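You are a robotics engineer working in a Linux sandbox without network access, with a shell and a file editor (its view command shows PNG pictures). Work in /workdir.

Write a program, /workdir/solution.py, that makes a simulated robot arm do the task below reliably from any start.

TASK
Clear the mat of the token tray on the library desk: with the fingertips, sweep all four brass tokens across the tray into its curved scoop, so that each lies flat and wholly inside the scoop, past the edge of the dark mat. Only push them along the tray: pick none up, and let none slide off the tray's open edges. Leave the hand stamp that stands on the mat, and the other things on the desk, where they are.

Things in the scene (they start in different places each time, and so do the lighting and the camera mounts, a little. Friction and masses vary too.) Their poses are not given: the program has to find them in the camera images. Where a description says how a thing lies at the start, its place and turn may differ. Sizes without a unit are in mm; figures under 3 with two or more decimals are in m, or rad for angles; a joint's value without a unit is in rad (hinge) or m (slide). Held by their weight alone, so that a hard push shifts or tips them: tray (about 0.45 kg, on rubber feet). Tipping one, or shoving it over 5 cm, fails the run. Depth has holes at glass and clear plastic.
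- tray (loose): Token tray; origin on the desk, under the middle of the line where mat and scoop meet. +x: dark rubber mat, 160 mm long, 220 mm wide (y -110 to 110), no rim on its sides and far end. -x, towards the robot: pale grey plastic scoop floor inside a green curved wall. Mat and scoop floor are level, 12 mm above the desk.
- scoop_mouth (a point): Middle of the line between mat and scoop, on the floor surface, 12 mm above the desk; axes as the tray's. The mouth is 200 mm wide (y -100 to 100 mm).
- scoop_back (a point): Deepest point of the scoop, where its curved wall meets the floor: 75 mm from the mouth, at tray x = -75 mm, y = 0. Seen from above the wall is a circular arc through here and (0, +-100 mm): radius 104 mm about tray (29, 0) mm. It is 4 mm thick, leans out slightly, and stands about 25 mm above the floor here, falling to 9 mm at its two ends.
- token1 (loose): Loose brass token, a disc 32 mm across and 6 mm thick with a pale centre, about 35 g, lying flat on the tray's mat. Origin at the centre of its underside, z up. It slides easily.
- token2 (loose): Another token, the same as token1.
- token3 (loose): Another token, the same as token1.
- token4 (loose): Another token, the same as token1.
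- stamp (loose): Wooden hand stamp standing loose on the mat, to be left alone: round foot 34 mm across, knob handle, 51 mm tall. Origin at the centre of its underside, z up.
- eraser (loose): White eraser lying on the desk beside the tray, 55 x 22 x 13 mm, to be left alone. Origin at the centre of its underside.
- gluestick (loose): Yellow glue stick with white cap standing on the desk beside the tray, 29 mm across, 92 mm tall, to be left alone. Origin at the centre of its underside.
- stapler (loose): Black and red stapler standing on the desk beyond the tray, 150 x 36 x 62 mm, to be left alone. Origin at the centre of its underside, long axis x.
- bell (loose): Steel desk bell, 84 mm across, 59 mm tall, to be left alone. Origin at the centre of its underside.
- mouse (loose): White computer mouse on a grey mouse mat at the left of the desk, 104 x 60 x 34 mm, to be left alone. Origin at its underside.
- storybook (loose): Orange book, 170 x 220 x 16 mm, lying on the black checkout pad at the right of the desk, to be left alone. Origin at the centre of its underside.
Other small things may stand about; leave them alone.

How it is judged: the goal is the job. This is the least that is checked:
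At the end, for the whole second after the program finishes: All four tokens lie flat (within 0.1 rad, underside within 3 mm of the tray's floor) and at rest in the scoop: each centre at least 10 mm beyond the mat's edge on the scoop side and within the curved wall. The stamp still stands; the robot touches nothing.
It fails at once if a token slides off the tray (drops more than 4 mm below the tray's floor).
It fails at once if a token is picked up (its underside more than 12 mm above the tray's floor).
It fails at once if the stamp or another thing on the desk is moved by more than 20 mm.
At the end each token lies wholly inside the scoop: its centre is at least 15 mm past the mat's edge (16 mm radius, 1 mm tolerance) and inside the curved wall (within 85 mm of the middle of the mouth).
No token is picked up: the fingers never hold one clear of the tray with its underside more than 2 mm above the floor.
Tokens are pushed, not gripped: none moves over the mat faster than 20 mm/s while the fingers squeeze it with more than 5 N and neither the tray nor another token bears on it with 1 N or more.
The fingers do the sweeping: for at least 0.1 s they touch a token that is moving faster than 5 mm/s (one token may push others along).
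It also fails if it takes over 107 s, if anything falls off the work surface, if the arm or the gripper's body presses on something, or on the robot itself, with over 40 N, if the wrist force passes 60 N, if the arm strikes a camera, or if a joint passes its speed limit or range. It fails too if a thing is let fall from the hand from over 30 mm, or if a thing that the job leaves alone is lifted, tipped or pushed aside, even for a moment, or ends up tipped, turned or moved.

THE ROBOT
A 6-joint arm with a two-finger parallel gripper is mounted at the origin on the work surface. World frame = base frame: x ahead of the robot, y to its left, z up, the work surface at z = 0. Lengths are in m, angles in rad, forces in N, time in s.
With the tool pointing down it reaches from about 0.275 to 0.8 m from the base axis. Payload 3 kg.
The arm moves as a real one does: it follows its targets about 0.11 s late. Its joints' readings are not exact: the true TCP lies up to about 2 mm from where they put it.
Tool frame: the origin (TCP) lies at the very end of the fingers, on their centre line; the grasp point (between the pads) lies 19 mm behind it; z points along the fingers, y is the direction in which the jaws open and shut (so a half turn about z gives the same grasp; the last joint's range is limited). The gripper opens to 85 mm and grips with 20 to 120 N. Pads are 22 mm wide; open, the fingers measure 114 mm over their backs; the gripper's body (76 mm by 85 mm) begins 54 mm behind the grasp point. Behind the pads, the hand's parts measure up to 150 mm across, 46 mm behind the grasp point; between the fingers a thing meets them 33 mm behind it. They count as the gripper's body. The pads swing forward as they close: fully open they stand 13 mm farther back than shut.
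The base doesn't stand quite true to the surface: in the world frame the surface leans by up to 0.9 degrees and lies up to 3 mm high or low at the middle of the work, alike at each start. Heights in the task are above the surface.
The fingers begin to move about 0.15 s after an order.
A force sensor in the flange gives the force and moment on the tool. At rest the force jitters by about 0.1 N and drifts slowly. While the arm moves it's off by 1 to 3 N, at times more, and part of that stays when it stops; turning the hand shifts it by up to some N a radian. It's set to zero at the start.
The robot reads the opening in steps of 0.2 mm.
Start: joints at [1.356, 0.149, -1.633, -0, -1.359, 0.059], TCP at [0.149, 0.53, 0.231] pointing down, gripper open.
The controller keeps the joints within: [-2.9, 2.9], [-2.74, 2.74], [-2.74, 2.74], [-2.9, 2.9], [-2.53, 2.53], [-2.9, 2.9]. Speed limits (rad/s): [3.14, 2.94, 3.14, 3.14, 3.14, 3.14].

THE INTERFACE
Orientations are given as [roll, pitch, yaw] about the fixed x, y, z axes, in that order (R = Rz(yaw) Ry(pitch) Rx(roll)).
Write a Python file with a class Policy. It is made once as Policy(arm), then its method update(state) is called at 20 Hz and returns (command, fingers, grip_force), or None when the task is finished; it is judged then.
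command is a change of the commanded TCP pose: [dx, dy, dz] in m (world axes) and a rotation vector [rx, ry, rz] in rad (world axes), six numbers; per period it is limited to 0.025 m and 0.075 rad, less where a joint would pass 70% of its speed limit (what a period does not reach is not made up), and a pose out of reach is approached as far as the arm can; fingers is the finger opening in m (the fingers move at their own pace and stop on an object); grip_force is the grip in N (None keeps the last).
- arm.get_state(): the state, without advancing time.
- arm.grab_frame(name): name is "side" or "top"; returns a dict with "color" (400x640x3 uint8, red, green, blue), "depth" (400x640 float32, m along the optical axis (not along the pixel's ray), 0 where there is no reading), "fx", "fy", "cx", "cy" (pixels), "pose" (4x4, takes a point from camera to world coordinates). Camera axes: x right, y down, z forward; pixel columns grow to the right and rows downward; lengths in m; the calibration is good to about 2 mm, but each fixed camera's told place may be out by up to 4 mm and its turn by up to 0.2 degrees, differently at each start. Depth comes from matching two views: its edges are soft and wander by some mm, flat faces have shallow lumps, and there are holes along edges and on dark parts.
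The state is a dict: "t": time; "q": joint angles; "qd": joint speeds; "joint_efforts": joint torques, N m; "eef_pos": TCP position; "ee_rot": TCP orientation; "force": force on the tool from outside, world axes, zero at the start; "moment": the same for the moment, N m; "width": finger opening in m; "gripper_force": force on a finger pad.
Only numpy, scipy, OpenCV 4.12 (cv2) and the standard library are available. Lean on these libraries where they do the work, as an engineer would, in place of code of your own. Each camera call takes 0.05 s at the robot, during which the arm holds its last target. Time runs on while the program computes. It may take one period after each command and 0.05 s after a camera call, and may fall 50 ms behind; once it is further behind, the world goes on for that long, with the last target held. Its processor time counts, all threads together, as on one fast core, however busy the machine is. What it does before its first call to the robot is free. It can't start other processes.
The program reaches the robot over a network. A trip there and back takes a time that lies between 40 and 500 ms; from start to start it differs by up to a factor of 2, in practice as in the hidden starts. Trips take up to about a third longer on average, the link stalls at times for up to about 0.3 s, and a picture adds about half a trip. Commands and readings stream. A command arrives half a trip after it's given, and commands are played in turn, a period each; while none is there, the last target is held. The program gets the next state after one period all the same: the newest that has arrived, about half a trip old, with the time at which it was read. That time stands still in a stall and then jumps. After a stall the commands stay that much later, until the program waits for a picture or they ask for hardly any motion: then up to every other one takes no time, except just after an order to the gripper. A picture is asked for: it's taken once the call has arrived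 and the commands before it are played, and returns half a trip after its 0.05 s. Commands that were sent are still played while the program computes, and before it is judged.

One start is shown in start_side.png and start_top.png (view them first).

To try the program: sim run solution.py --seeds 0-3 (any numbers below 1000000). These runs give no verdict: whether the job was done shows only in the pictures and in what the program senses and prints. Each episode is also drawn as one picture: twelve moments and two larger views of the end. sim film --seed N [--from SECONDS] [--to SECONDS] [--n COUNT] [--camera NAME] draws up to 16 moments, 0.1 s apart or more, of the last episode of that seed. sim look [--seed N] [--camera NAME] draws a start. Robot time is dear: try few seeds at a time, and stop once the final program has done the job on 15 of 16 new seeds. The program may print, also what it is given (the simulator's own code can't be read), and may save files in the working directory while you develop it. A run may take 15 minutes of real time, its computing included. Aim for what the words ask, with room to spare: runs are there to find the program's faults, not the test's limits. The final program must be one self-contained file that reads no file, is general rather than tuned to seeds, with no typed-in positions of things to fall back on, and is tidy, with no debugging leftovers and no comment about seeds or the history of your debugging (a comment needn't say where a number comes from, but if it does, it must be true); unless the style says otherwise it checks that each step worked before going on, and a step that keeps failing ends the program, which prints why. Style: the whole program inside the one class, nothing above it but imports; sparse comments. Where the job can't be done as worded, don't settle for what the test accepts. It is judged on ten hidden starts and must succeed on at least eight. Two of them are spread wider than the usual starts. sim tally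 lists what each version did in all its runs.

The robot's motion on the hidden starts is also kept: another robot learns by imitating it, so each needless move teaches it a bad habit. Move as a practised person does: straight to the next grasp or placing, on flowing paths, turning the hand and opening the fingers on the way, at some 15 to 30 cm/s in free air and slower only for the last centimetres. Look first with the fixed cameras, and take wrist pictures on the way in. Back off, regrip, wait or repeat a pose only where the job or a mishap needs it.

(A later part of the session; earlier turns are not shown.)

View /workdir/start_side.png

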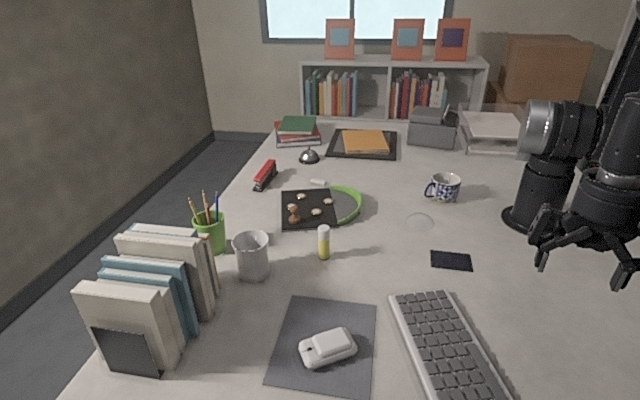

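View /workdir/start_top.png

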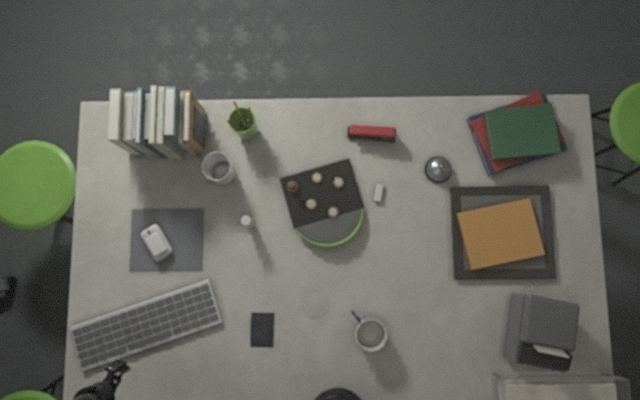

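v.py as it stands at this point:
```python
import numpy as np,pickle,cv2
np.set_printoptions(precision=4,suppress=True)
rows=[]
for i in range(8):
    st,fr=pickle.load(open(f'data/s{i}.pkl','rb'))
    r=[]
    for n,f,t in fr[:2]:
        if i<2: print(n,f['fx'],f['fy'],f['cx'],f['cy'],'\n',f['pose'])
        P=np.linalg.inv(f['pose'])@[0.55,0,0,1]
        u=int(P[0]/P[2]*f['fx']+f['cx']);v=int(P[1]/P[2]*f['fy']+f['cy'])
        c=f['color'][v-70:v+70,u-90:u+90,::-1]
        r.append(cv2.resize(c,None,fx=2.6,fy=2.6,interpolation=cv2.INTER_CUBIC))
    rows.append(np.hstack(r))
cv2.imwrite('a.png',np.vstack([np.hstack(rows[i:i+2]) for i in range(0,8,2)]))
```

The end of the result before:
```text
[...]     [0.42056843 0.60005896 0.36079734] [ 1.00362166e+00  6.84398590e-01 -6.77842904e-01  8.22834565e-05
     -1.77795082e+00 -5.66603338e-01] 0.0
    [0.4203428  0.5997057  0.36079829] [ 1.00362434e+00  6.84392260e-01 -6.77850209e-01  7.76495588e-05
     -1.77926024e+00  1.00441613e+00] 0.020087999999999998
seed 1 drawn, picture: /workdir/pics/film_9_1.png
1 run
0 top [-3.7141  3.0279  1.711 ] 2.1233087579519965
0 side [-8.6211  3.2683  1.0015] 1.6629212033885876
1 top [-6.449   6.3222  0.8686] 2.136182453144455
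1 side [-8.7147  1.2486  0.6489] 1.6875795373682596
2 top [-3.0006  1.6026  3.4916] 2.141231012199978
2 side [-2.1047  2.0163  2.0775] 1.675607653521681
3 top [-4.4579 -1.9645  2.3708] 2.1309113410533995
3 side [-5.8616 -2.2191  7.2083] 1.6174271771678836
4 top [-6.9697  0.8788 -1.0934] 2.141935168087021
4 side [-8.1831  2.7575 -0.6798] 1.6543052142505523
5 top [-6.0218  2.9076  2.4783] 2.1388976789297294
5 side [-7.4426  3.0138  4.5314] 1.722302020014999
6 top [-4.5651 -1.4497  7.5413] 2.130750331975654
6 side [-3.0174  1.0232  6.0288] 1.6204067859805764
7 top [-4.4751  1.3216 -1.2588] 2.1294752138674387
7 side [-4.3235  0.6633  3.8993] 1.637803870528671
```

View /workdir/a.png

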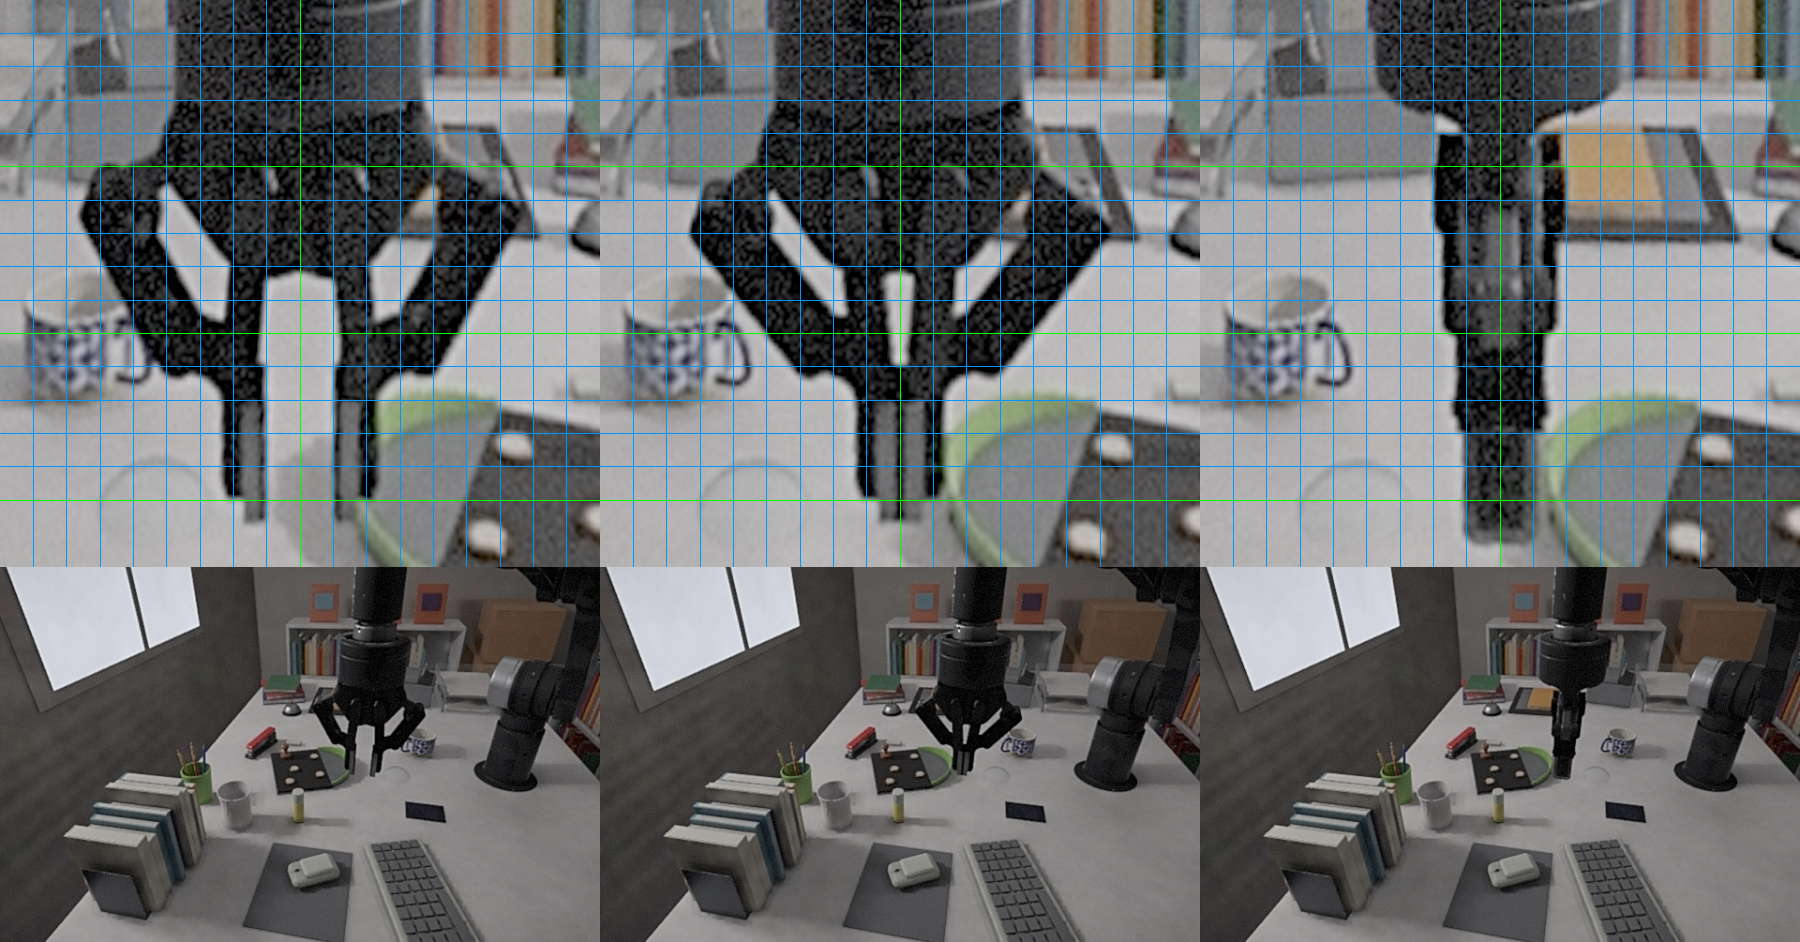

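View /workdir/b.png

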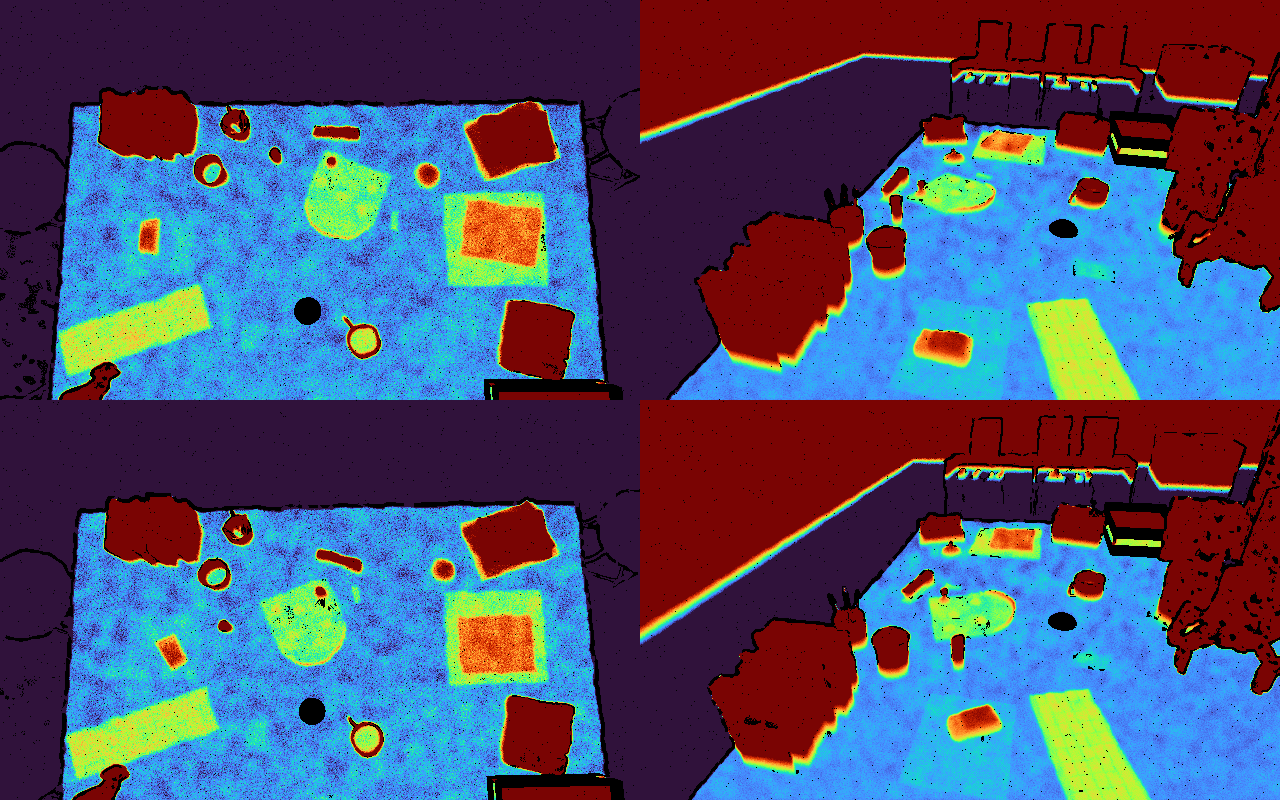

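```bash
cd /workdir; cat > v4.py <<'E'
import numpy as np,pickle,cv2
np.set_printoptions(precision=4,suppress=True)
ims=[]
for i in (0,3,5,6):
    st,fr=pickle.load(open(f'data/s{i}.pkl','rb'));row=[]
    for n,f,t in fr[:2]:
        v,u=np.mgrid[:400,:640];d=f['depth']
        P=np.stack([(u-f['cx'])/f['fx']*d,(v-f['cy'])/f['fy']*d,d],-1)@f['pose'][:3,:3].T+f['pose'][:3,3]
        m=(d>0)&(P[...,0]>.25)&(P[...,0]<.8)&(abs(P[...,1])<.4)&(abs(P[...,2])<.03)
        Q=P[m];A=np.c_[Q[:,0],Q[:,1],np.ones(len(Q))];k=np.ones(len(Q),bool)
        for th in (.01,.006,.004,.004,.004):
            c=np.linalg.lstsq(A[k],Q[k,2],rcond=None)[0];r=Q[:,2]-A@c;k=abs(r)<th
        X,Y=np.meshgrid(np.arange(.46,.8,.0008),np.arange(-.22,.12,.0008))
        W=np.stack([X,Y,c[0]*X+c[1]*Y+c[2]+.018],-1)
        C=(W-f['pose'][:3,3])@f['pose'][:3,:3]
        im=cv2.remap(f['color'],(C[...,0]/C[...,2]*f['fx']+f['cx']).astype('f4'),(C[...,1]/C[...,2]*f['fy']+f['cy']).astype('f4'),cv2.INTER_CUBIC)
        row.append(im[...,::-1])
        g=cv2.GaussianBlur(im.astype('f4'),(0,0),2)
        row.append(np.repeat(np.clip((g[...,0]-g[...,2])*4+60,0,255).astype('u1')[...,None],3,2))
    ims.append(np.hstack(row))
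cv2.imwrite('b.png',np.vstack(ims))
E
python3 v4.py
```

View /workdir/b.png

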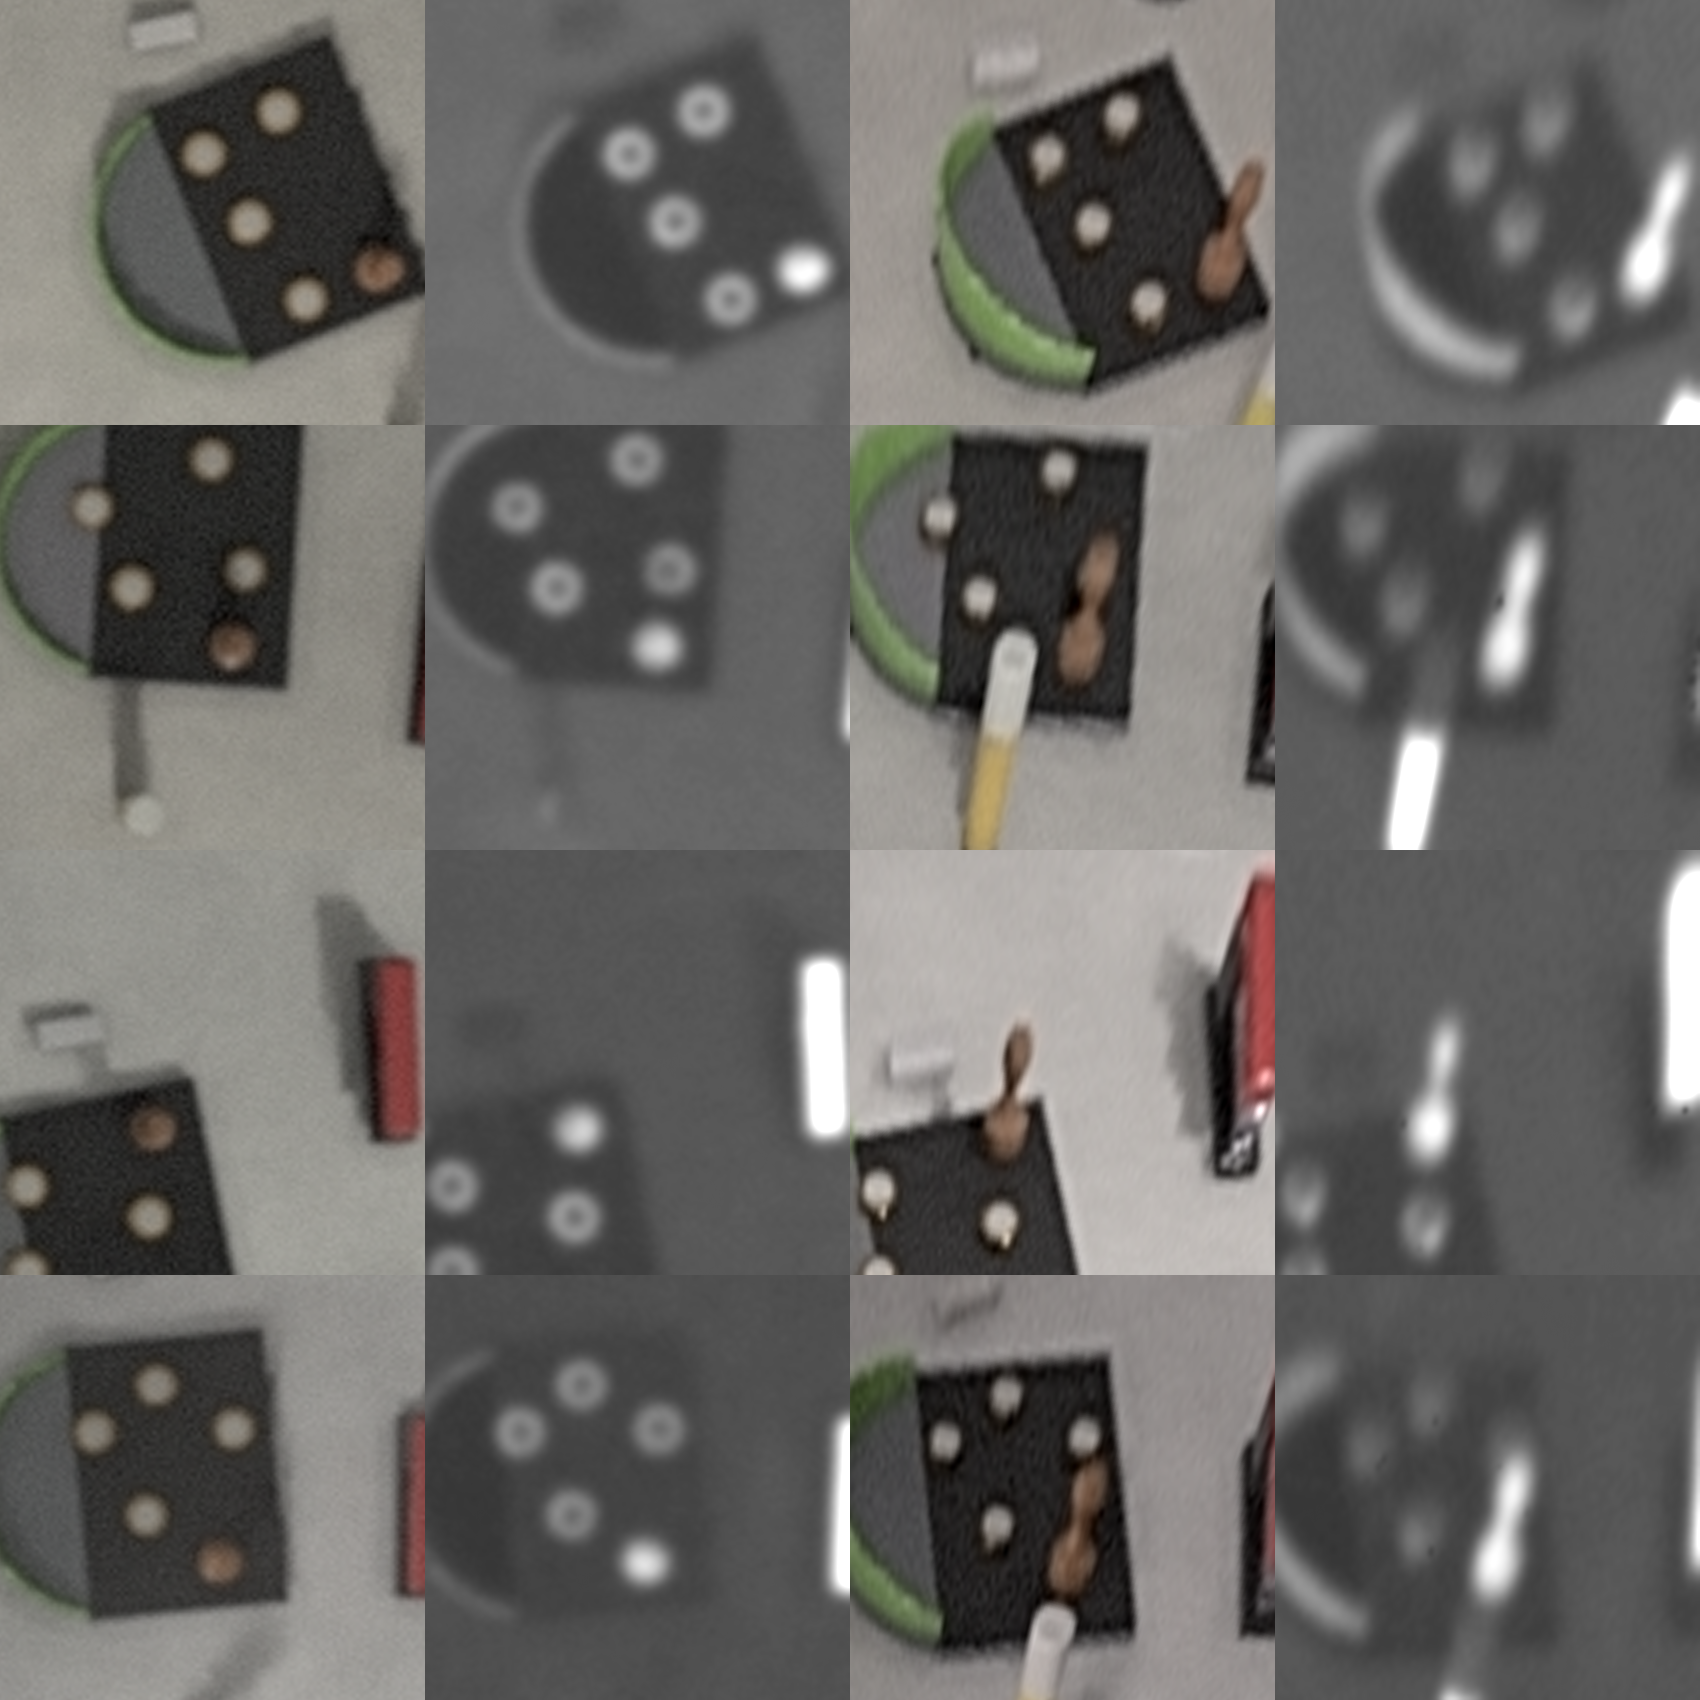

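```bash
cd /workdir; cat > solution.py <<'E'
from collections import namedtuple
from functools import lru_cache

import cv2
import numpy as np
from scipy.ndimage import gaussian_filter1d, map_coordinates, maximum_filter
from scipy.optimize import least_squares, linear_sum_assignment
from scipy.spatial.distance import cdist
from scipy.spatial.transform import Rotation


class Policy:
    """Sweeps the tokens into the scoop, each cradled between the slightly parted fingertips.

    Hand poses are (x, y, height above the tray's floor, yaw) in the tray's frame; the hand
    pushes along its -x. Obstacles are rows of (x, y, top above the floor, radius).
    """

    class Failure(Exception):
        pass

    Stroke = namedtuple("Stroke", "token path goal")

    PERIOD = 0.05
    FLOOR, MAT_LENGTH, MAT_HALF = 0.012, 0.160, 0.110
    ARC_X, ARC_R = 0.029, 0.104
    TOKEN_R, TOKEN_H = 0.016, 0.006
    SLOTS = np.array([[-0.031, -0.052], [-0.043, -0.018], [-0.043, 0.018], [-0.031, 0.052]])

    OPENING = 0.020
    CRADLE = 0.011 + np.sqrt(TOKEN_R ** 2 - (OPENING / 2) ** 2)  # TCP to a cradled token's centre
    RUN_UP = 0.012
    SKIM = 0.002
    # The hand's outline: height above the tips, half thickness, half width.
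    OUTLINE = np.array([[0, 11, 24], [22, 12, 24], [42, 14, 41], [55, 18, 47],
                        [70, 20, 58], [80, 38, 68], [100, 45, 72]]) / 1000

    AIR_SPEED, PUSH_SPEED, TOUCH_SPEED, TURN_SPEED, ACCEL = 0.28, 0.11, 0.012, 1.2, 0.7
    TOUCH_FORCE, BUMP_FORCE = 3.0, 12.0
    MAX_TRIES = 3

    def __init__(self, arm):
        self.arm = arm
        self.steps = self.run()
        self.errors = []

    def update(self, state):
        self.state = state
        try:
            return next(self.steps), self.OPENING, 20.0
        except StopIteration:
            print("Done: all four tokens lie in the scoop.")
        except self.Failure as why:
            print(f"Stopped: {why}.")
        return None

    # ---- the job ----

    def run(self):
        self.target = np.array(self.state["eef_pos"])
        self.target_rot = Rotation.from_euler("xyz", self.state["ee_rot"])
        self.survey()
        tries = np.zeros(4, int)
        plan = self.plan(touch=True)
        if plan:
            yield from self.hop(self.hover(plan[0]))
            yield from self.touch_floor(plan[0].path[0])
        while plan:
            stroke = plan.pop(0)
            tries[stroke.token] += 1
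            if tries[stroke.token] > self.MAX_TRIES:
                raise self.Failure(f"a token is still out of the scoop after {self.MAX_TRIES} sweeps")
            swept = yield from self.sweep(stroke)
            if swept:
                self.tokens[stroke.token] = stroke.goal
            yield from self.hop(self.hover(plan[0]) if plan and swept else self.lookout())
            seen, moved = self.track("side", stroke if swept else None)
            if not swept or not (plan or seen.all()):
                yield from self.look_from_above()
            if moved or not swept or not plan:
                plan = self.plan()
                if plan:
                    yield from self.hop(self.hover(plan[0]))

    def look_from_above(self):
        """Swings the arm out of the top camera's way and finds all tokens afresh."""
        pose = self.pose()
        bearing = np.arctan2(self.origin[1], self.origin[0]) + 0.55
        aside = 0.45 * np.array([np.cos(bearing), np.sin(bearing)])
        yield from self.hop(np.r_[(aside - self.origin) @ self.turn(self.yaw), 0.2, pose[3]])
        for _ in range(self.MAX_TRIES):
            yield from self.hold(3)
            found = self.find_tokens(self.arm.grab_frame("top"), "top")
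            if len(found) == 4:
                self.tokens = found[linear_sum_assignment(cdist(self.tokens, found))[1]]
                return
        raise self.Failure("the four tokens can no longer all be seen on the tray")

    def track(self, camera, stroke):
        """Updates the tokens from a picture; returns which were seen and whether any strayed."""
        found = self.find_tokens(self.arm.grab_frame(camera), camera)
        distance = cdist(self.tokens, found)
        seen, moved = np.zeros(4, bool), False
        for i, j in zip(*linear_sum_assignment(np.sqrt(distance))):
            seen[i] = True
            if stroke and i == stroke.token and distance[i, j] < 0.012:
                # The cradle left this token at a known place, which ties the cameras to the arm.
                self.errors.append(self.origin + self.turn(self.yaw) @ (stroke.goal - found[j]))
                self.origin = np.mean(self.errors, axis=0)
                self.tokens[i] = found[j]
            elif distance[i, j] > 0.005:
                self.tokens[i], moved = found[j], True
        return seen, moved

    def in_scoop(self, points):
        return (points[:, 0] < -0.021) & (np.linalg.norm(points, axis=1) < 0.081)

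    # ---- seeing ----

    def survey(self):
        for _ in range(self.MAX_TRIES):
            top, side = self.arm.grab_frame("top"), self.arm.grab_frame("side")
            try:
                return self.read_scene(top, side)
            except self.Failure as why:
                failure = why
        raise failure

    def read_scene(self, top, side):
        cloud = self.cloud(top, 2)
        self.desk = {"top": self.fit_desk(cloud), "side": self.fit_desk(self.cloud(side, 3))}
        origin, self.yaw = self.refine_tray(top, *self.find_tray(top))
        self.seen_origin = {"top": origin, "side": origin}
        self.tokens = self.find_tokens(top, "top")
        if len(self.tokens) != 4:
            raise self.Failure(f"found {len(self.tokens)} tokens instead of four")
        self.obstacles = np.vstack([self.find_stamp(top), self.find_tall_things(cloud)])

        # Each camera is some mm out: note their disagreement and aim between them.
        shifts = (self.find_tokens(side, "side")[:, None] - self.tokens).reshape(-1, 2)
        shifts = shifts[np.linalg.norm(shifts, axis=1) < 0.022]
        if not len(shifts):
            raise self.Failure("the side camera sees none of the tokens")
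        self.seen_origin["side"] = origin + self.turn(self.yaw) @ np.median(shifts, axis=0)
        self.origin = (origin + self.seen_origin["side"]) / 2
        self.floor = (self.desk["top"] + self.desk["side"]) / 2 + [0, 0, self.FLOOR]

    @staticmethod
    def turn(yaw):
        return np.array([[np.cos(yaw), -np.sin(yaw)], [np.sin(yaw), np.cos(yaw)]])

    @staticmethod
    def level(plane, xy):
        return xy @ plane[:2] + plane[2]

    @staticmethod
    def grid(x0, x1, y0, y1, step):
        return np.stack(np.meshgrid(np.arange(x0, x1, step), np.arange(y0, y1, step)), axis=-1)

    @staticmethod
    def cloud(frame, stride):
        v, u = np.nonzero(frame["depth"][::stride, ::stride] > 0)
        v, u = v * stride, u * stride
        rays = np.c_[(u - frame["cx"]) / frame["fx"], (v - frame["cy"]) / frame["fy"], np.ones(len(u))]
        return rays * frame["depth"][v, u, None] @ frame["pose"][:3, :3].T + frame["pose"][:3, 3]

    def fit_desk(self, cloud):
        x, y, z = cloud.T
        points = cloud[(x > 0.2) & (x < 0.85) & (abs(y) < 0.45) & (abs(z) < 0.03)]
        if len(points) < 500:
            raise self.Failure("the desk does not show in the depth picture")
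        plane = np.array([0, 0, np.median(points[:, 2])])
        for band in (0.008, 0.006, 0.004, 0.004, 0.004):
            on = points[abs(points[:, 2] - self.level(plane, points[:, :2])) < band]
            plane = np.linalg.lstsq(np.c_[on[:, :2], np.ones(len(on))], on[:, 2], rcond=None)[0]
        return plane

    def sample(self, frame, camera, xy, height):
        """Colour at world points `height` above the desk, and how far above them the view is blocked."""
        points = np.dstack([xy, self.level(self.desk[camera], xy) + height])
        local = ((points - frame["pose"][:3, 3]) @ frame["pose"][:3, :3]).astype(np.float32)
        u = (local[..., 0] / local[..., 2] * frame["fx"] + frame["cx"]).astype(np.float32)
        v = (local[..., 1] / local[..., 2] * frame["fy"] + frame["cy"]).astype(np.float32)
        color = cv2.remap(frame["color"], u, v, cv2.INTER_LINEAR, borderMode=cv2.BORDER_REPLICATE)
        depth = cv2.remap(frame["depth"], u, v, cv2.INTER_NEAREST)
        rise = np.where(depth > 0, (1 - depth / local[..., 2]) * frame["pose"][2, 3], 0)
        return color.astype(np.float32), rise.astype(np.float32)

    def find_tray(self, top):
        """Rough tray pose: a dark rectangle with a green arc at one end."""
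        step = 0.005
        xy = self.grid(0.15, 1.0, -0.5, 0.5, step)
        color, _ = self.sample(top, "top", xy, self.FLOOR)
        grey = color.mean(axis=2)
        dark = np.clip(1 - grey / np.median(grey), 0, 0.6)
        green = np.clip((2 * color[..., 1] - color[..., 0] - color[..., 2]) / (grey + 20), 0, 0.4)
        window = self.grid(-0.2, 0.201, -0.2, 0.201, step)
        best = (0, None, None)
        for yaw in np.arange(-1.3, 1.31, 0.1):
            x, y = np.moveaxis(window @ self.turn(yaw), -1, 0)
            outside = np.maximum(abs(x - self.MAT_LENGTH / 2) - self.MAT_LENGTH / 2, abs(y) - self.MAT_HALF)
            beyond_arc = np.hypot(x - self.ARC_X, y) - self.ARC_R - 0.004
            mat = self.contrast_kernel((outside < 0) & (outside > -0.02), (outside > 0) & (outside < 0.02))
            arc = self.contrast_kernel((x < 0) & (abs(beyond_arc) < 0.006),
                                       (x < 0) & (abs(abs(beyond_arc) - 0.018) < 0.006))
            score = np.maximum(cv2.filter2D(dark, -1, mat), 0) * np.maximum(cv2.filter2D(green, -1, arc), 0)
            _, peak, _, (col, row) = cv2.minMaxLoc(score)
            if peak > best[0]:
                best = (peak, xy[row, col], yaw)
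        if best[0] < 0.01:
            raise self.Failure("the tray was not found")
        return best[1:]

    @staticmethod
    def contrast_kernel(inside, around):
        return (inside / inside.sum() - around / around.sum()).astype(np.float32)

    def refine_tray(self, top, origin, yaw):
        """Fits the mat's rectangle to the dark-to-light steps along its four edges."""
        along, across = np.linspace(0.012, 0.148, 24), np.linspace(-0.09, 0.09, 24)
        ones = np.ones(24)
        points = np.vstack([np.c_[along, self.MAT_HALF * ones], np.c_[along, -self.MAT_HALF * ones],
                            np.c_[self.MAT_LENGTH * ones, across], np.c_[0 * ones, across]])
        normals = np.repeat([[0, 1], [0, -1], [1, 0], [-1, 0]], 24, axis=0)
        for reach in (0.016, 0.008):
            offsets = np.arange(-reach, reach, 0.0005)
            xy = (points[:, None] + offsets[:, None] * normals[:, None]) @ self.turn(yaw).T + origin
            grey = self.sample(top, "top", xy, self.FLOOR)[0].mean(axis=2)
            slope = gaussian_filter1d(np.sqrt(grey), 4, axis=1, order=1, mode="nearest")
            edges = xy[np.arange(len(xy)), slope.argmax(axis=1)]
            fit = least_squares(lambda p: (((edges - p[:2]) @ self.turn(p[2]) - points) * normals).sum(axis=1),
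                                np.r_[origin, yaw], loss="soft_l1", f_scale=0.001)
            origin, yaw = fit.x[:2], fit.x[2]
        if np.median(abs(fit.fun)) > 0.003:
            raise self.Failure("the mat's outline does not fit the picture")
        return origin, yaw

    def tray_view(self, frame, camera, height):
        """The tray seen from straight above at 1 mm a pixel: coordinates, colour, blockage."""
        xy = self.grid(-0.1, 0.185, -0.135, 0.135, 0.001)
        world = xy @ self.turn(self.yaw).T + self.seen_origin[camera]
        return (xy, *self.sample(frame, camera, world, self.FLOOR + height))

    def off_tray(self, xy):
        x, y = xy[..., 0], xy[..., 1]
        return np.where(x > 0, np.maximum(x - self.MAT_LENGTH, abs(y) - self.MAT_HALF),
                        np.hypot(x - self.ARC_X, y) - self.ARC_R)

    def find_tokens(self, frame, camera):
        """Centres of the unobstructed pale discs on the tray."""
        xy, color, rise = self.tray_view(frame, camera, self.TOKEN_H)
        pale = (color[..., 0] + color[..., 2]) / 2
        radius = np.hypot(*np.mgrid[-18:19, -18:19])
        rim = (radius > 14) & (radius < 18)
        score = cv2.filter2D(pale, -1, self.contrast_kernel(radius < 11, rim))
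        color = cv2.GaussianBlur(color, (0, 0), 3)
        smooth = cv2.GaussianBlur(pale, (0, 0), 2.5)
        blocked = cv2.blur((rise > 0.025).astype(np.float32), (27, 27))
        peaks = ((score == maximum_filter(score, 25)) & (score > 0.2 * smooth) & (blocked < 0.1)
                 & (color[..., 1] > 0.8 * color[..., 0]) & (self.off_tray(xy) < -0.004))
        angles = np.linspace(0, 2 * np.pi, 16, endpoint=False)
        found = []
        for row, col in np.argwhere(peaks):
            ring = map_coordinates(smooth, [row + 16 * np.sin(angles), col + 16 * np.cos(angles)], order=1)
            if np.percentile(ring, 80) < 0.85 * smooth[row, col]:
                found.append((score[row, col], *xy[row, col]))
        found = np.array(sorted(found, reverse=True)).reshape(-1, 3)[:4]
        return found[found[:, 0] > 0.35 * found[:, 0].max(initial=0), 1:]

    def find_stamp(self, top):
        """The stamp's foot and knob, as two obstacles."""
        xy, color, rise = self.tray_view(top, "top", 0.022)
        brown = cv2.GaussianBlur(color[..., 0] - color[..., 1], (0, 0), 7)
        free = cdist(xy.reshape(-1, 2), self.tokens).min(axis=1).reshape(brown.shape) > 0.026
        spot = np.unravel_index(np.where(free & (self.off_tray(xy) < 0), brown, -np.inf).argmax(), brown.shape)
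        if brown[spot] - np.median(brown) < 8:
            raise self.Failure("the stamp was not found")
        return np.array([[*xy[spot], 0.015, 0.017], [*xy[spot], 0.051, 0.012]])

    def find_tall_things(self, cloud):
        """Whatever stands around the tray, as columns on a coarse grid."""
        cell = 0.01
        xy = (cloud[:, :2] - self.seen_origin["top"]) @ self.turn(self.yaw)
        tops = cloud[:, 2] - self.level(self.desk["top"], cloud[:, :2]) - self.FLOOR
        keep = (tops > 0.015) & (self.off_tray(xy) > 0.02) & (self.off_tray(xy) < 0.2)
        order = np.argsort(-tops[keep])
        cells, first = np.unique(np.round(xy[keep][order] / cell), axis=0, return_index=True)
        return np.c_[cells * cell, tops[keep][order][first] + 0.01, np.full(len(cells), cell / 2)]

    # ---- planning ----

    def clearance(self, poses, things):
        """Sideways gap between the hand at each pose and each thing, (..., things)."""
        dx, dy = things[:, 0] - poses[..., :1], things[:, 1] - poses[..., 1:2]
        cos, sin = np.cos(poses[..., 3:]), np.sin(poses[..., 3:])
        overlap = things[:, 2] - poses[..., 2:3]
        ahead = abs(dx * cos + dy * sin) - np.interp(overlap, self.OUTLINE[:, 0], self.OUTLINE[:, 1])
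        abeam = abs(dy * cos - dx * sin) - np.interp(overlap, self.OUTLINE[:, 0], self.OUTLINE[:, 2])
        gap = np.hypot(np.maximum(ahead, 0), np.maximum(abeam, 0)) + np.minimum(np.maximum(ahead, abeam), 0)
        return np.where(overlap > -0.012, gap - things[:, 3], np.inf)

    @staticmethod
    def bezier(controls, count):
        t = np.linspace(0, 1, count)[:, None]
        return np.hstack([(1 - t) ** 3, 3 * t * (1 - t) ** 2, 3 * t ** 2 * (1 - t), t ** 3]) @ controls

    def sweeps(self, start, goal, bends, count):
        """Token tracks from start to goal, one per pair of end bends, and the hand paths that drive them."""
        chord = start - goal
        yaws = np.arctan2(chord[1], chord[0]) + bends
        handles = 0.36 * np.linalg.norm(chord) * np.stack([np.cos(yaws), np.sin(yaws)], axis=-1)
        ends = np.ones((len(bends), 1))
        tracks = self.bezier(np.stack([start * ends, start - handles[:, 0], goal + handles[:, 1], goal * ends], 1), count)
        back = -np.gradient(tracks, axis=1, edge_order=2)
        back /= np.linalg.norm(back, axis=-1, keepdims=True)
        yaw = np.arctan2(back[..., 1], back[..., 0])
        paths = np.dstack([tracks + self.CRADLE * back, np.full_like(yaw, self.SKIM), yaw])
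        landing = paths[:, :1].copy()
        landing[..., :2] += self.RUN_UP * back[:, :1]
        return tracks, np.concatenate([landing, paths], axis=1)

    def plan(self, touch=False):
        """Order, slots and curves for the tokens still out, with the most room around hand and token."""
        def crowding(gap, wanted):
            return (np.maximum(wanted - gap, 0) / wanted) ** 2

        inside = self.in_scoop(self.tokens)
        taken = linear_sum_assignment(cdist(self.tokens[inside], self.SLOTS))[1]
        todo, slots = frozenset(np.flatnonzero(~inside)), frozenset(range(4)) - set(taken)
        discs = np.c_[np.vstack([self.tokens, self.SLOTS]), np.tile([self.TOKEN_H, self.TOKEN_R], (8, 1))]
        angles = np.linspace(-1.29, 1.29, 21)
        wall = np.c_[self.ARC_X - self.ARC_R * np.cos(angles), self.ARC_R * np.sin(angles),
                     np.tile([0.02, 0.001], (21, 1))]
        near = self.obstacles[self.off_tray(self.obstacles[:, :2]) < 0.07]
        bends = np.array([(first, last) for first in np.linspace(-1.25, 1.25, 11) for last in (-0.7, -0.35, 0, 0.35, 0.7)])

        options = {}
        for i in todo:
            for j in slots:
                tracks, paths = self.sweeps(self.tokens[i], self.SLOTS[j], bends, 12)

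                def gaps(things):
                    token = cdist(tracks.reshape(-1, 2), things[:, :2]).reshape(*tracks.shape[:2], -1)
                    return self.clearance(paths, things), token.min(axis=1) - things[:, 3] - self.TOKEN_R

                hand, token = gaps(near)
                room = np.minimum(hand.min(axis=(1, 2)), token.min(axis=1))
                cost = 10 * crowding(room, 0.022) + 1000 * (room < 0.003)
                hand, token = gaps(wall)
                cost += 3 * crowding(hand.min(axis=(1, 2)), 0.012) + 3 * crowding(token.min(axis=1), 0.006)
                to_edge = np.minimum(self.MAT_LENGTH - tracks[..., 0], self.MAT_HALF - abs(tracks[..., 1]))
                cost += 10 * crowding(to_edge.min(axis=1), 0.02) + 100 * (abs(paths[..., 3]).max(axis=1) > 1.7)
                cost += 0.15 * abs(np.diff(paths[..., 3])).sum(axis=1) + 0.1 * (paths[:, [0, -1], 3] ** 2).sum(axis=1)
                cost += 4 * np.linalg.norm(np.diff(paths[..., :2], axis=1), axis=-1).sum(axis=1)
                hand, token = gaps(discs)
                brush = 4 * crowding(hand[:, 0], 0.008) + crowding(hand.min(axis=1), 0.008) + crowding(token, 0.003)
                brush[:, [i, 4 + j]] = 0
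                # The opening stroke feels for the floor, and is aimed by the cameras alone.
                opening = 20 * crowding(-self.off_tray(paths[:, 0, :2]), 0.03) + 5 * crowding(room, 0.035)
                options[i, j] = cost, brush, opening

        @lru_cache(None)
        def best(left, free):
            if not left:
                return 0, ()
            present = [*left, *np.flatnonzero(inside), *(4 + j for j in slots - free)]
            choices = []
            for i in left:
                for j in free:
                    cost, brush, opening = options[i, j]
                    total = cost + brush[:, present].sum(axis=1) + opening * (touch and left == todo)
                    rest, later = best(left - {i}, free - {j})
                    choices.append((total.min() + rest, ((i, j, total.argmin()), *later)))
            return min(choices)

        total, moves = best(todo, slots)
        if total >= 1000:
            raise self.Failure("no sweep keeps clear of the stamp and the things around the tray")
        return [self.Stroke(i, self.sweeps(self.tokens[i], self.SLOTS[j], bends[[k]], 60)[1][0], self.SLOTS[j])
                for i, j, k in moves]

    def hover(self, stroke):
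        """The lowest pose above a stroke's start that leaves ample room."""
        pose = stroke.path[0].copy()
        pose[2] = 0.016
        while self.clearance(pose, self.obstacles).min() < 0.018:
            pose[2] += 0.005
        return pose

    def lookout(self):
        """Raised and drawn back, so that the side camera sees the scoop."""
        pose = self.pose()
        return np.array([pose[0] + 0.06, pose[1], 0.09, pose[3]])

    # ---- moving ----

    def pose(self):
        xy = self.target[:2]
        yaw = self.target_rot.as_euler("xyz")[2] - self.yaw
        return np.r_[(xy - self.origin) @ self.turn(self.yaw), self.target[2] - self.level(self.floor, xy), yaw]

    def command(self, pose):
        xy = self.turn(self.yaw) @ pose[:2] + self.origin
        target = np.r_[xy, self.level(self.floor, xy) + pose[2]]
        rot = Rotation.from_euler("xyz", [np.pi, 0, self.yaw + pose[3]])
        change = np.r_[target - self.target, (rot * self.target_rot.inv()).as_rotvec()]
        self.target, self.target_rot = target, rot
        return change

    def hold(self, periods):
        for _ in range(periods):
            yield np.zeros(6)

    def timed(self, path, speed):
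        """Poses a period apart along a path, from rest to rest; `speed` maps height to a speed limit."""
        scale = np.array([1, 1, 1, 0.03])
        length = np.r_[0, np.cumsum(np.linalg.norm(np.diff(path * scale, axis=0), axis=1))]
        if length[-1] < 0.0005:
            return path[-1:]
        s = np.linspace(0, length[-1], int(length[-1] / 0.0005) + 3)
        dense = np.column_stack([np.interp(s, length, column) for column in path.T])
        tangent = gaussian_filter1d(np.gradient(dense, s, axis=0), 3, axis=0)
        curvature = np.linalg.norm(np.gradient(tangent[:, :3], s, axis=0), axis=1)
        limit = np.minimum.reduce([speed(dense[:, 2]) ** 2, 1.5 * self.ACCEL / (curvature + 1e-6),
                                   (self.TURN_SPEED / (abs(tangent[:, 3]) + 1e-6)) ** 2])
        limit[[0, -1]] = 0
        gain = 2 * self.ACCEL * s
        limit = np.minimum.accumulate(limit - gain) + gain
        limit = np.minimum.accumulate((limit + gain)[::-1])[::-1] - gain
        v = np.sqrt(np.maximum(limit, 0))
        t = np.r_[0, np.cumsum(2 * np.diff(s) / (v[1:] + v[:-1]))]
        ticks = np.linspace(0, t[-1], int(np.ceil(t[-1] / self.PERIOD)) + 1)[1:]
        return np.column_stack([np.interp(ticks, t, column) for column in dense.T])

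    def hop(self, goal):
        """Moves through the air on the lowest arch that clears everything."""
        start = self.pose()
        leave, arrive = start.copy(), goal.copy()
        if start[2] < self.TOKEN_H:
            leave[:2] += 0.015 * self.turn(start[3])[:, 0]
        wanted = min(0.016, self.clearance(np.array([start, goal]), self.obstacles).min() - 0.001)
        for height in np.arange(max(0.035, start[2], goal[2]), 0.4, 0.015):
            leave[2] = arrive[2] = height
            path = self.bezier(np.array([start, leave, arrive, goal]), 50)
            if self.clearance(path, self.obstacles).min() >= wanted:
                break
        else:
            raise self.Failure("found no free way through the air")
        path = self.bezier(np.array([start, leave, arrive, goal]), 400)
        for pose in self.timed(path, lambda z: np.full_like(z, self.AIR_SPEED)):
            yield self.command(pose)

    def touch_floor(self, landing):
        """Lowers the fingertips until they meet the mat, and takes its height from there."""
        pose = np.r_[landing[:2], 0.009, landing[3]]
        for step in self.timed(np.array([self.pose(), pose]), lambda z: np.full_like(z, self.PUSH_SPEED)):
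            yield self.command(step)
        forces, heights = [], []
        for _ in range(120):
            here = self.state["eef_pos"]
            forces.append(self.state["force"][2])
            heights.append(here[2] - self.level(self.floor, here[:2]))
            if len(forces) > 3 and forces[-1] - np.median(forces[-8:-1]) > self.TOUCH_FORCE:
                self.floor[2] += heights[-1]
                return
            # The target leads the readings only a little, so a late reading cannot cause a hard press.
            pose[2] = min(pose[2], max(pose[2] - self.TOUCH_SPEED * self.PERIOD, heights[-1] - 0.005, -0.015))
            yield self.command(pose)
        raise self.Failure("the fingertips did not meet the mat")

    def sweep(self, stroke):
        """Comes down behind the token and pushes it home; returns False after a bump."""
        path = np.vstack([self.pose(), stroke.path])
        poses = self.timed(path, lambda z: np.interp(z, [0.005, 0.03], [self.PUSH_SPEED, 0.2]))
        calm = None
        for pose in poses:
            force = np.array(self.state["force"])
            calm = force if calm is None else calm
            if force[2] - calm[2] > self.BUMP_FORCE * 3 or np.linalg.norm(force[:2] - calm[:2]) > self.BUMP_FORCE:
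                return False
            yield self.command(pose)
        return True
E
cat > off.py <<'E'
import numpy as np,pickle,cv2,time,sys,glob
cv2.setNumThreads(1)
from solution import Policy
np.set_printoptions(precision=1,suppress=True,linewidth=150)
def draw(p,plan,im=None):
    k=1400
    if im is None: im=np.full((420,420,3),60,'u1')
    px=lambda q:(int((q[0]+.1)*k),int((q[1]+.15)*k))
    cv2.rectangle(im,px((0,-.11)),px((.16,.11)),(255,255,255));cv2.circle(im,px((.029,0)),int(.104*k),(0,255,0))
    for o in p.obstacles: cv2.circle(im,px(o),int(o[3]*k),(0,0,255))
    for n,s in enumerate(plan):
        c=[(255,255,0),(0,255,255),(255,0,255),(255,128,0)][n]
        cv2.circle(im,px(p.tokens[s.token]),int(.016*k),c);cv2.circle(im,px(s.goal),int(.016*k),c);cv2.putText(im,str(n),px(p.tokens[s.token]),0,.6,c)
        for q in s.path[[0,15,30,45,60]]:
            cv2.polylines(im,[np.array([px(q[:2]+p.turn(q[3])@v) for v in ([.011,.024],[.011,-.024],[-.011,-.024],[-.011,.024])])],True,c)
    return im
if __name__=='__main__':
  ims=[]
  for i in range(8):
    st,fr=pickle.load(open(f'data/s{i}.pkl','rb'))
    for a in (2,0):
        p=Policy(None);t=time.process_time();p.read_scene(fr[a][1],fr[a+1][1]);t1=time.process_time();plan=p.plan(True);t2=time.process_time()
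        sd=p.find_tokens(fr[a+1][1],'side')
        print(i,p.origin*1e3,round(p.yaw,3),'shift',(p.seen_origin['side']-p.seen_origin['top'])*1e3,'stamp',p.obstacles[0,:2]*1e3,len(p.obstacles),'res',[((s-p.tokens[np.linalg.norm(p.tokens-s,axis=1).argmin()])*1e3).round().tolist() for s in sd],f'{t1-t:.2f} {t2-t1:.2f}',np.array([p.clearance(s.path,p.obstacles).min()*1e3 for s in plan]))
    xy=p.grid(-.1,.2-1e-6,-.15,.15-1e-6,1/1400)@p.turn(p.yaw).T+p.seen_origin['top']
    ims.append(draw(p,plan,p.sample(fr[0][1],'top',xy,.015)[0][...,::-1].astype('u1').copy()))
  cv2.imwrite('a.png',np.vstack([np.hstack(ims[:4]),np.hstack(ims[4:])]))
E
OMP_NUM_THREADS=1 python3 off.py
```

View /workdir/a.png

```text
Traceback (most recent call last):
  File "/workdir/off.py", line 22, in <module>
    p=Policy(None);t=time.process_time();p.read_scene(fr[a][1],fr[a+1][1]);t1=time.process_time();plan=p.plan(True);t2=time.process_time()
                                                                                                       ~~~~~~^^^^^^
  File "/workdir/solution.py", line 378, in plan
    raise self.Failure("no sweep keeps clear of the stamp and the things around the tray")
solution.Policy.Failure: no sweep keeps clear of the stamp and the things around the tray
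```

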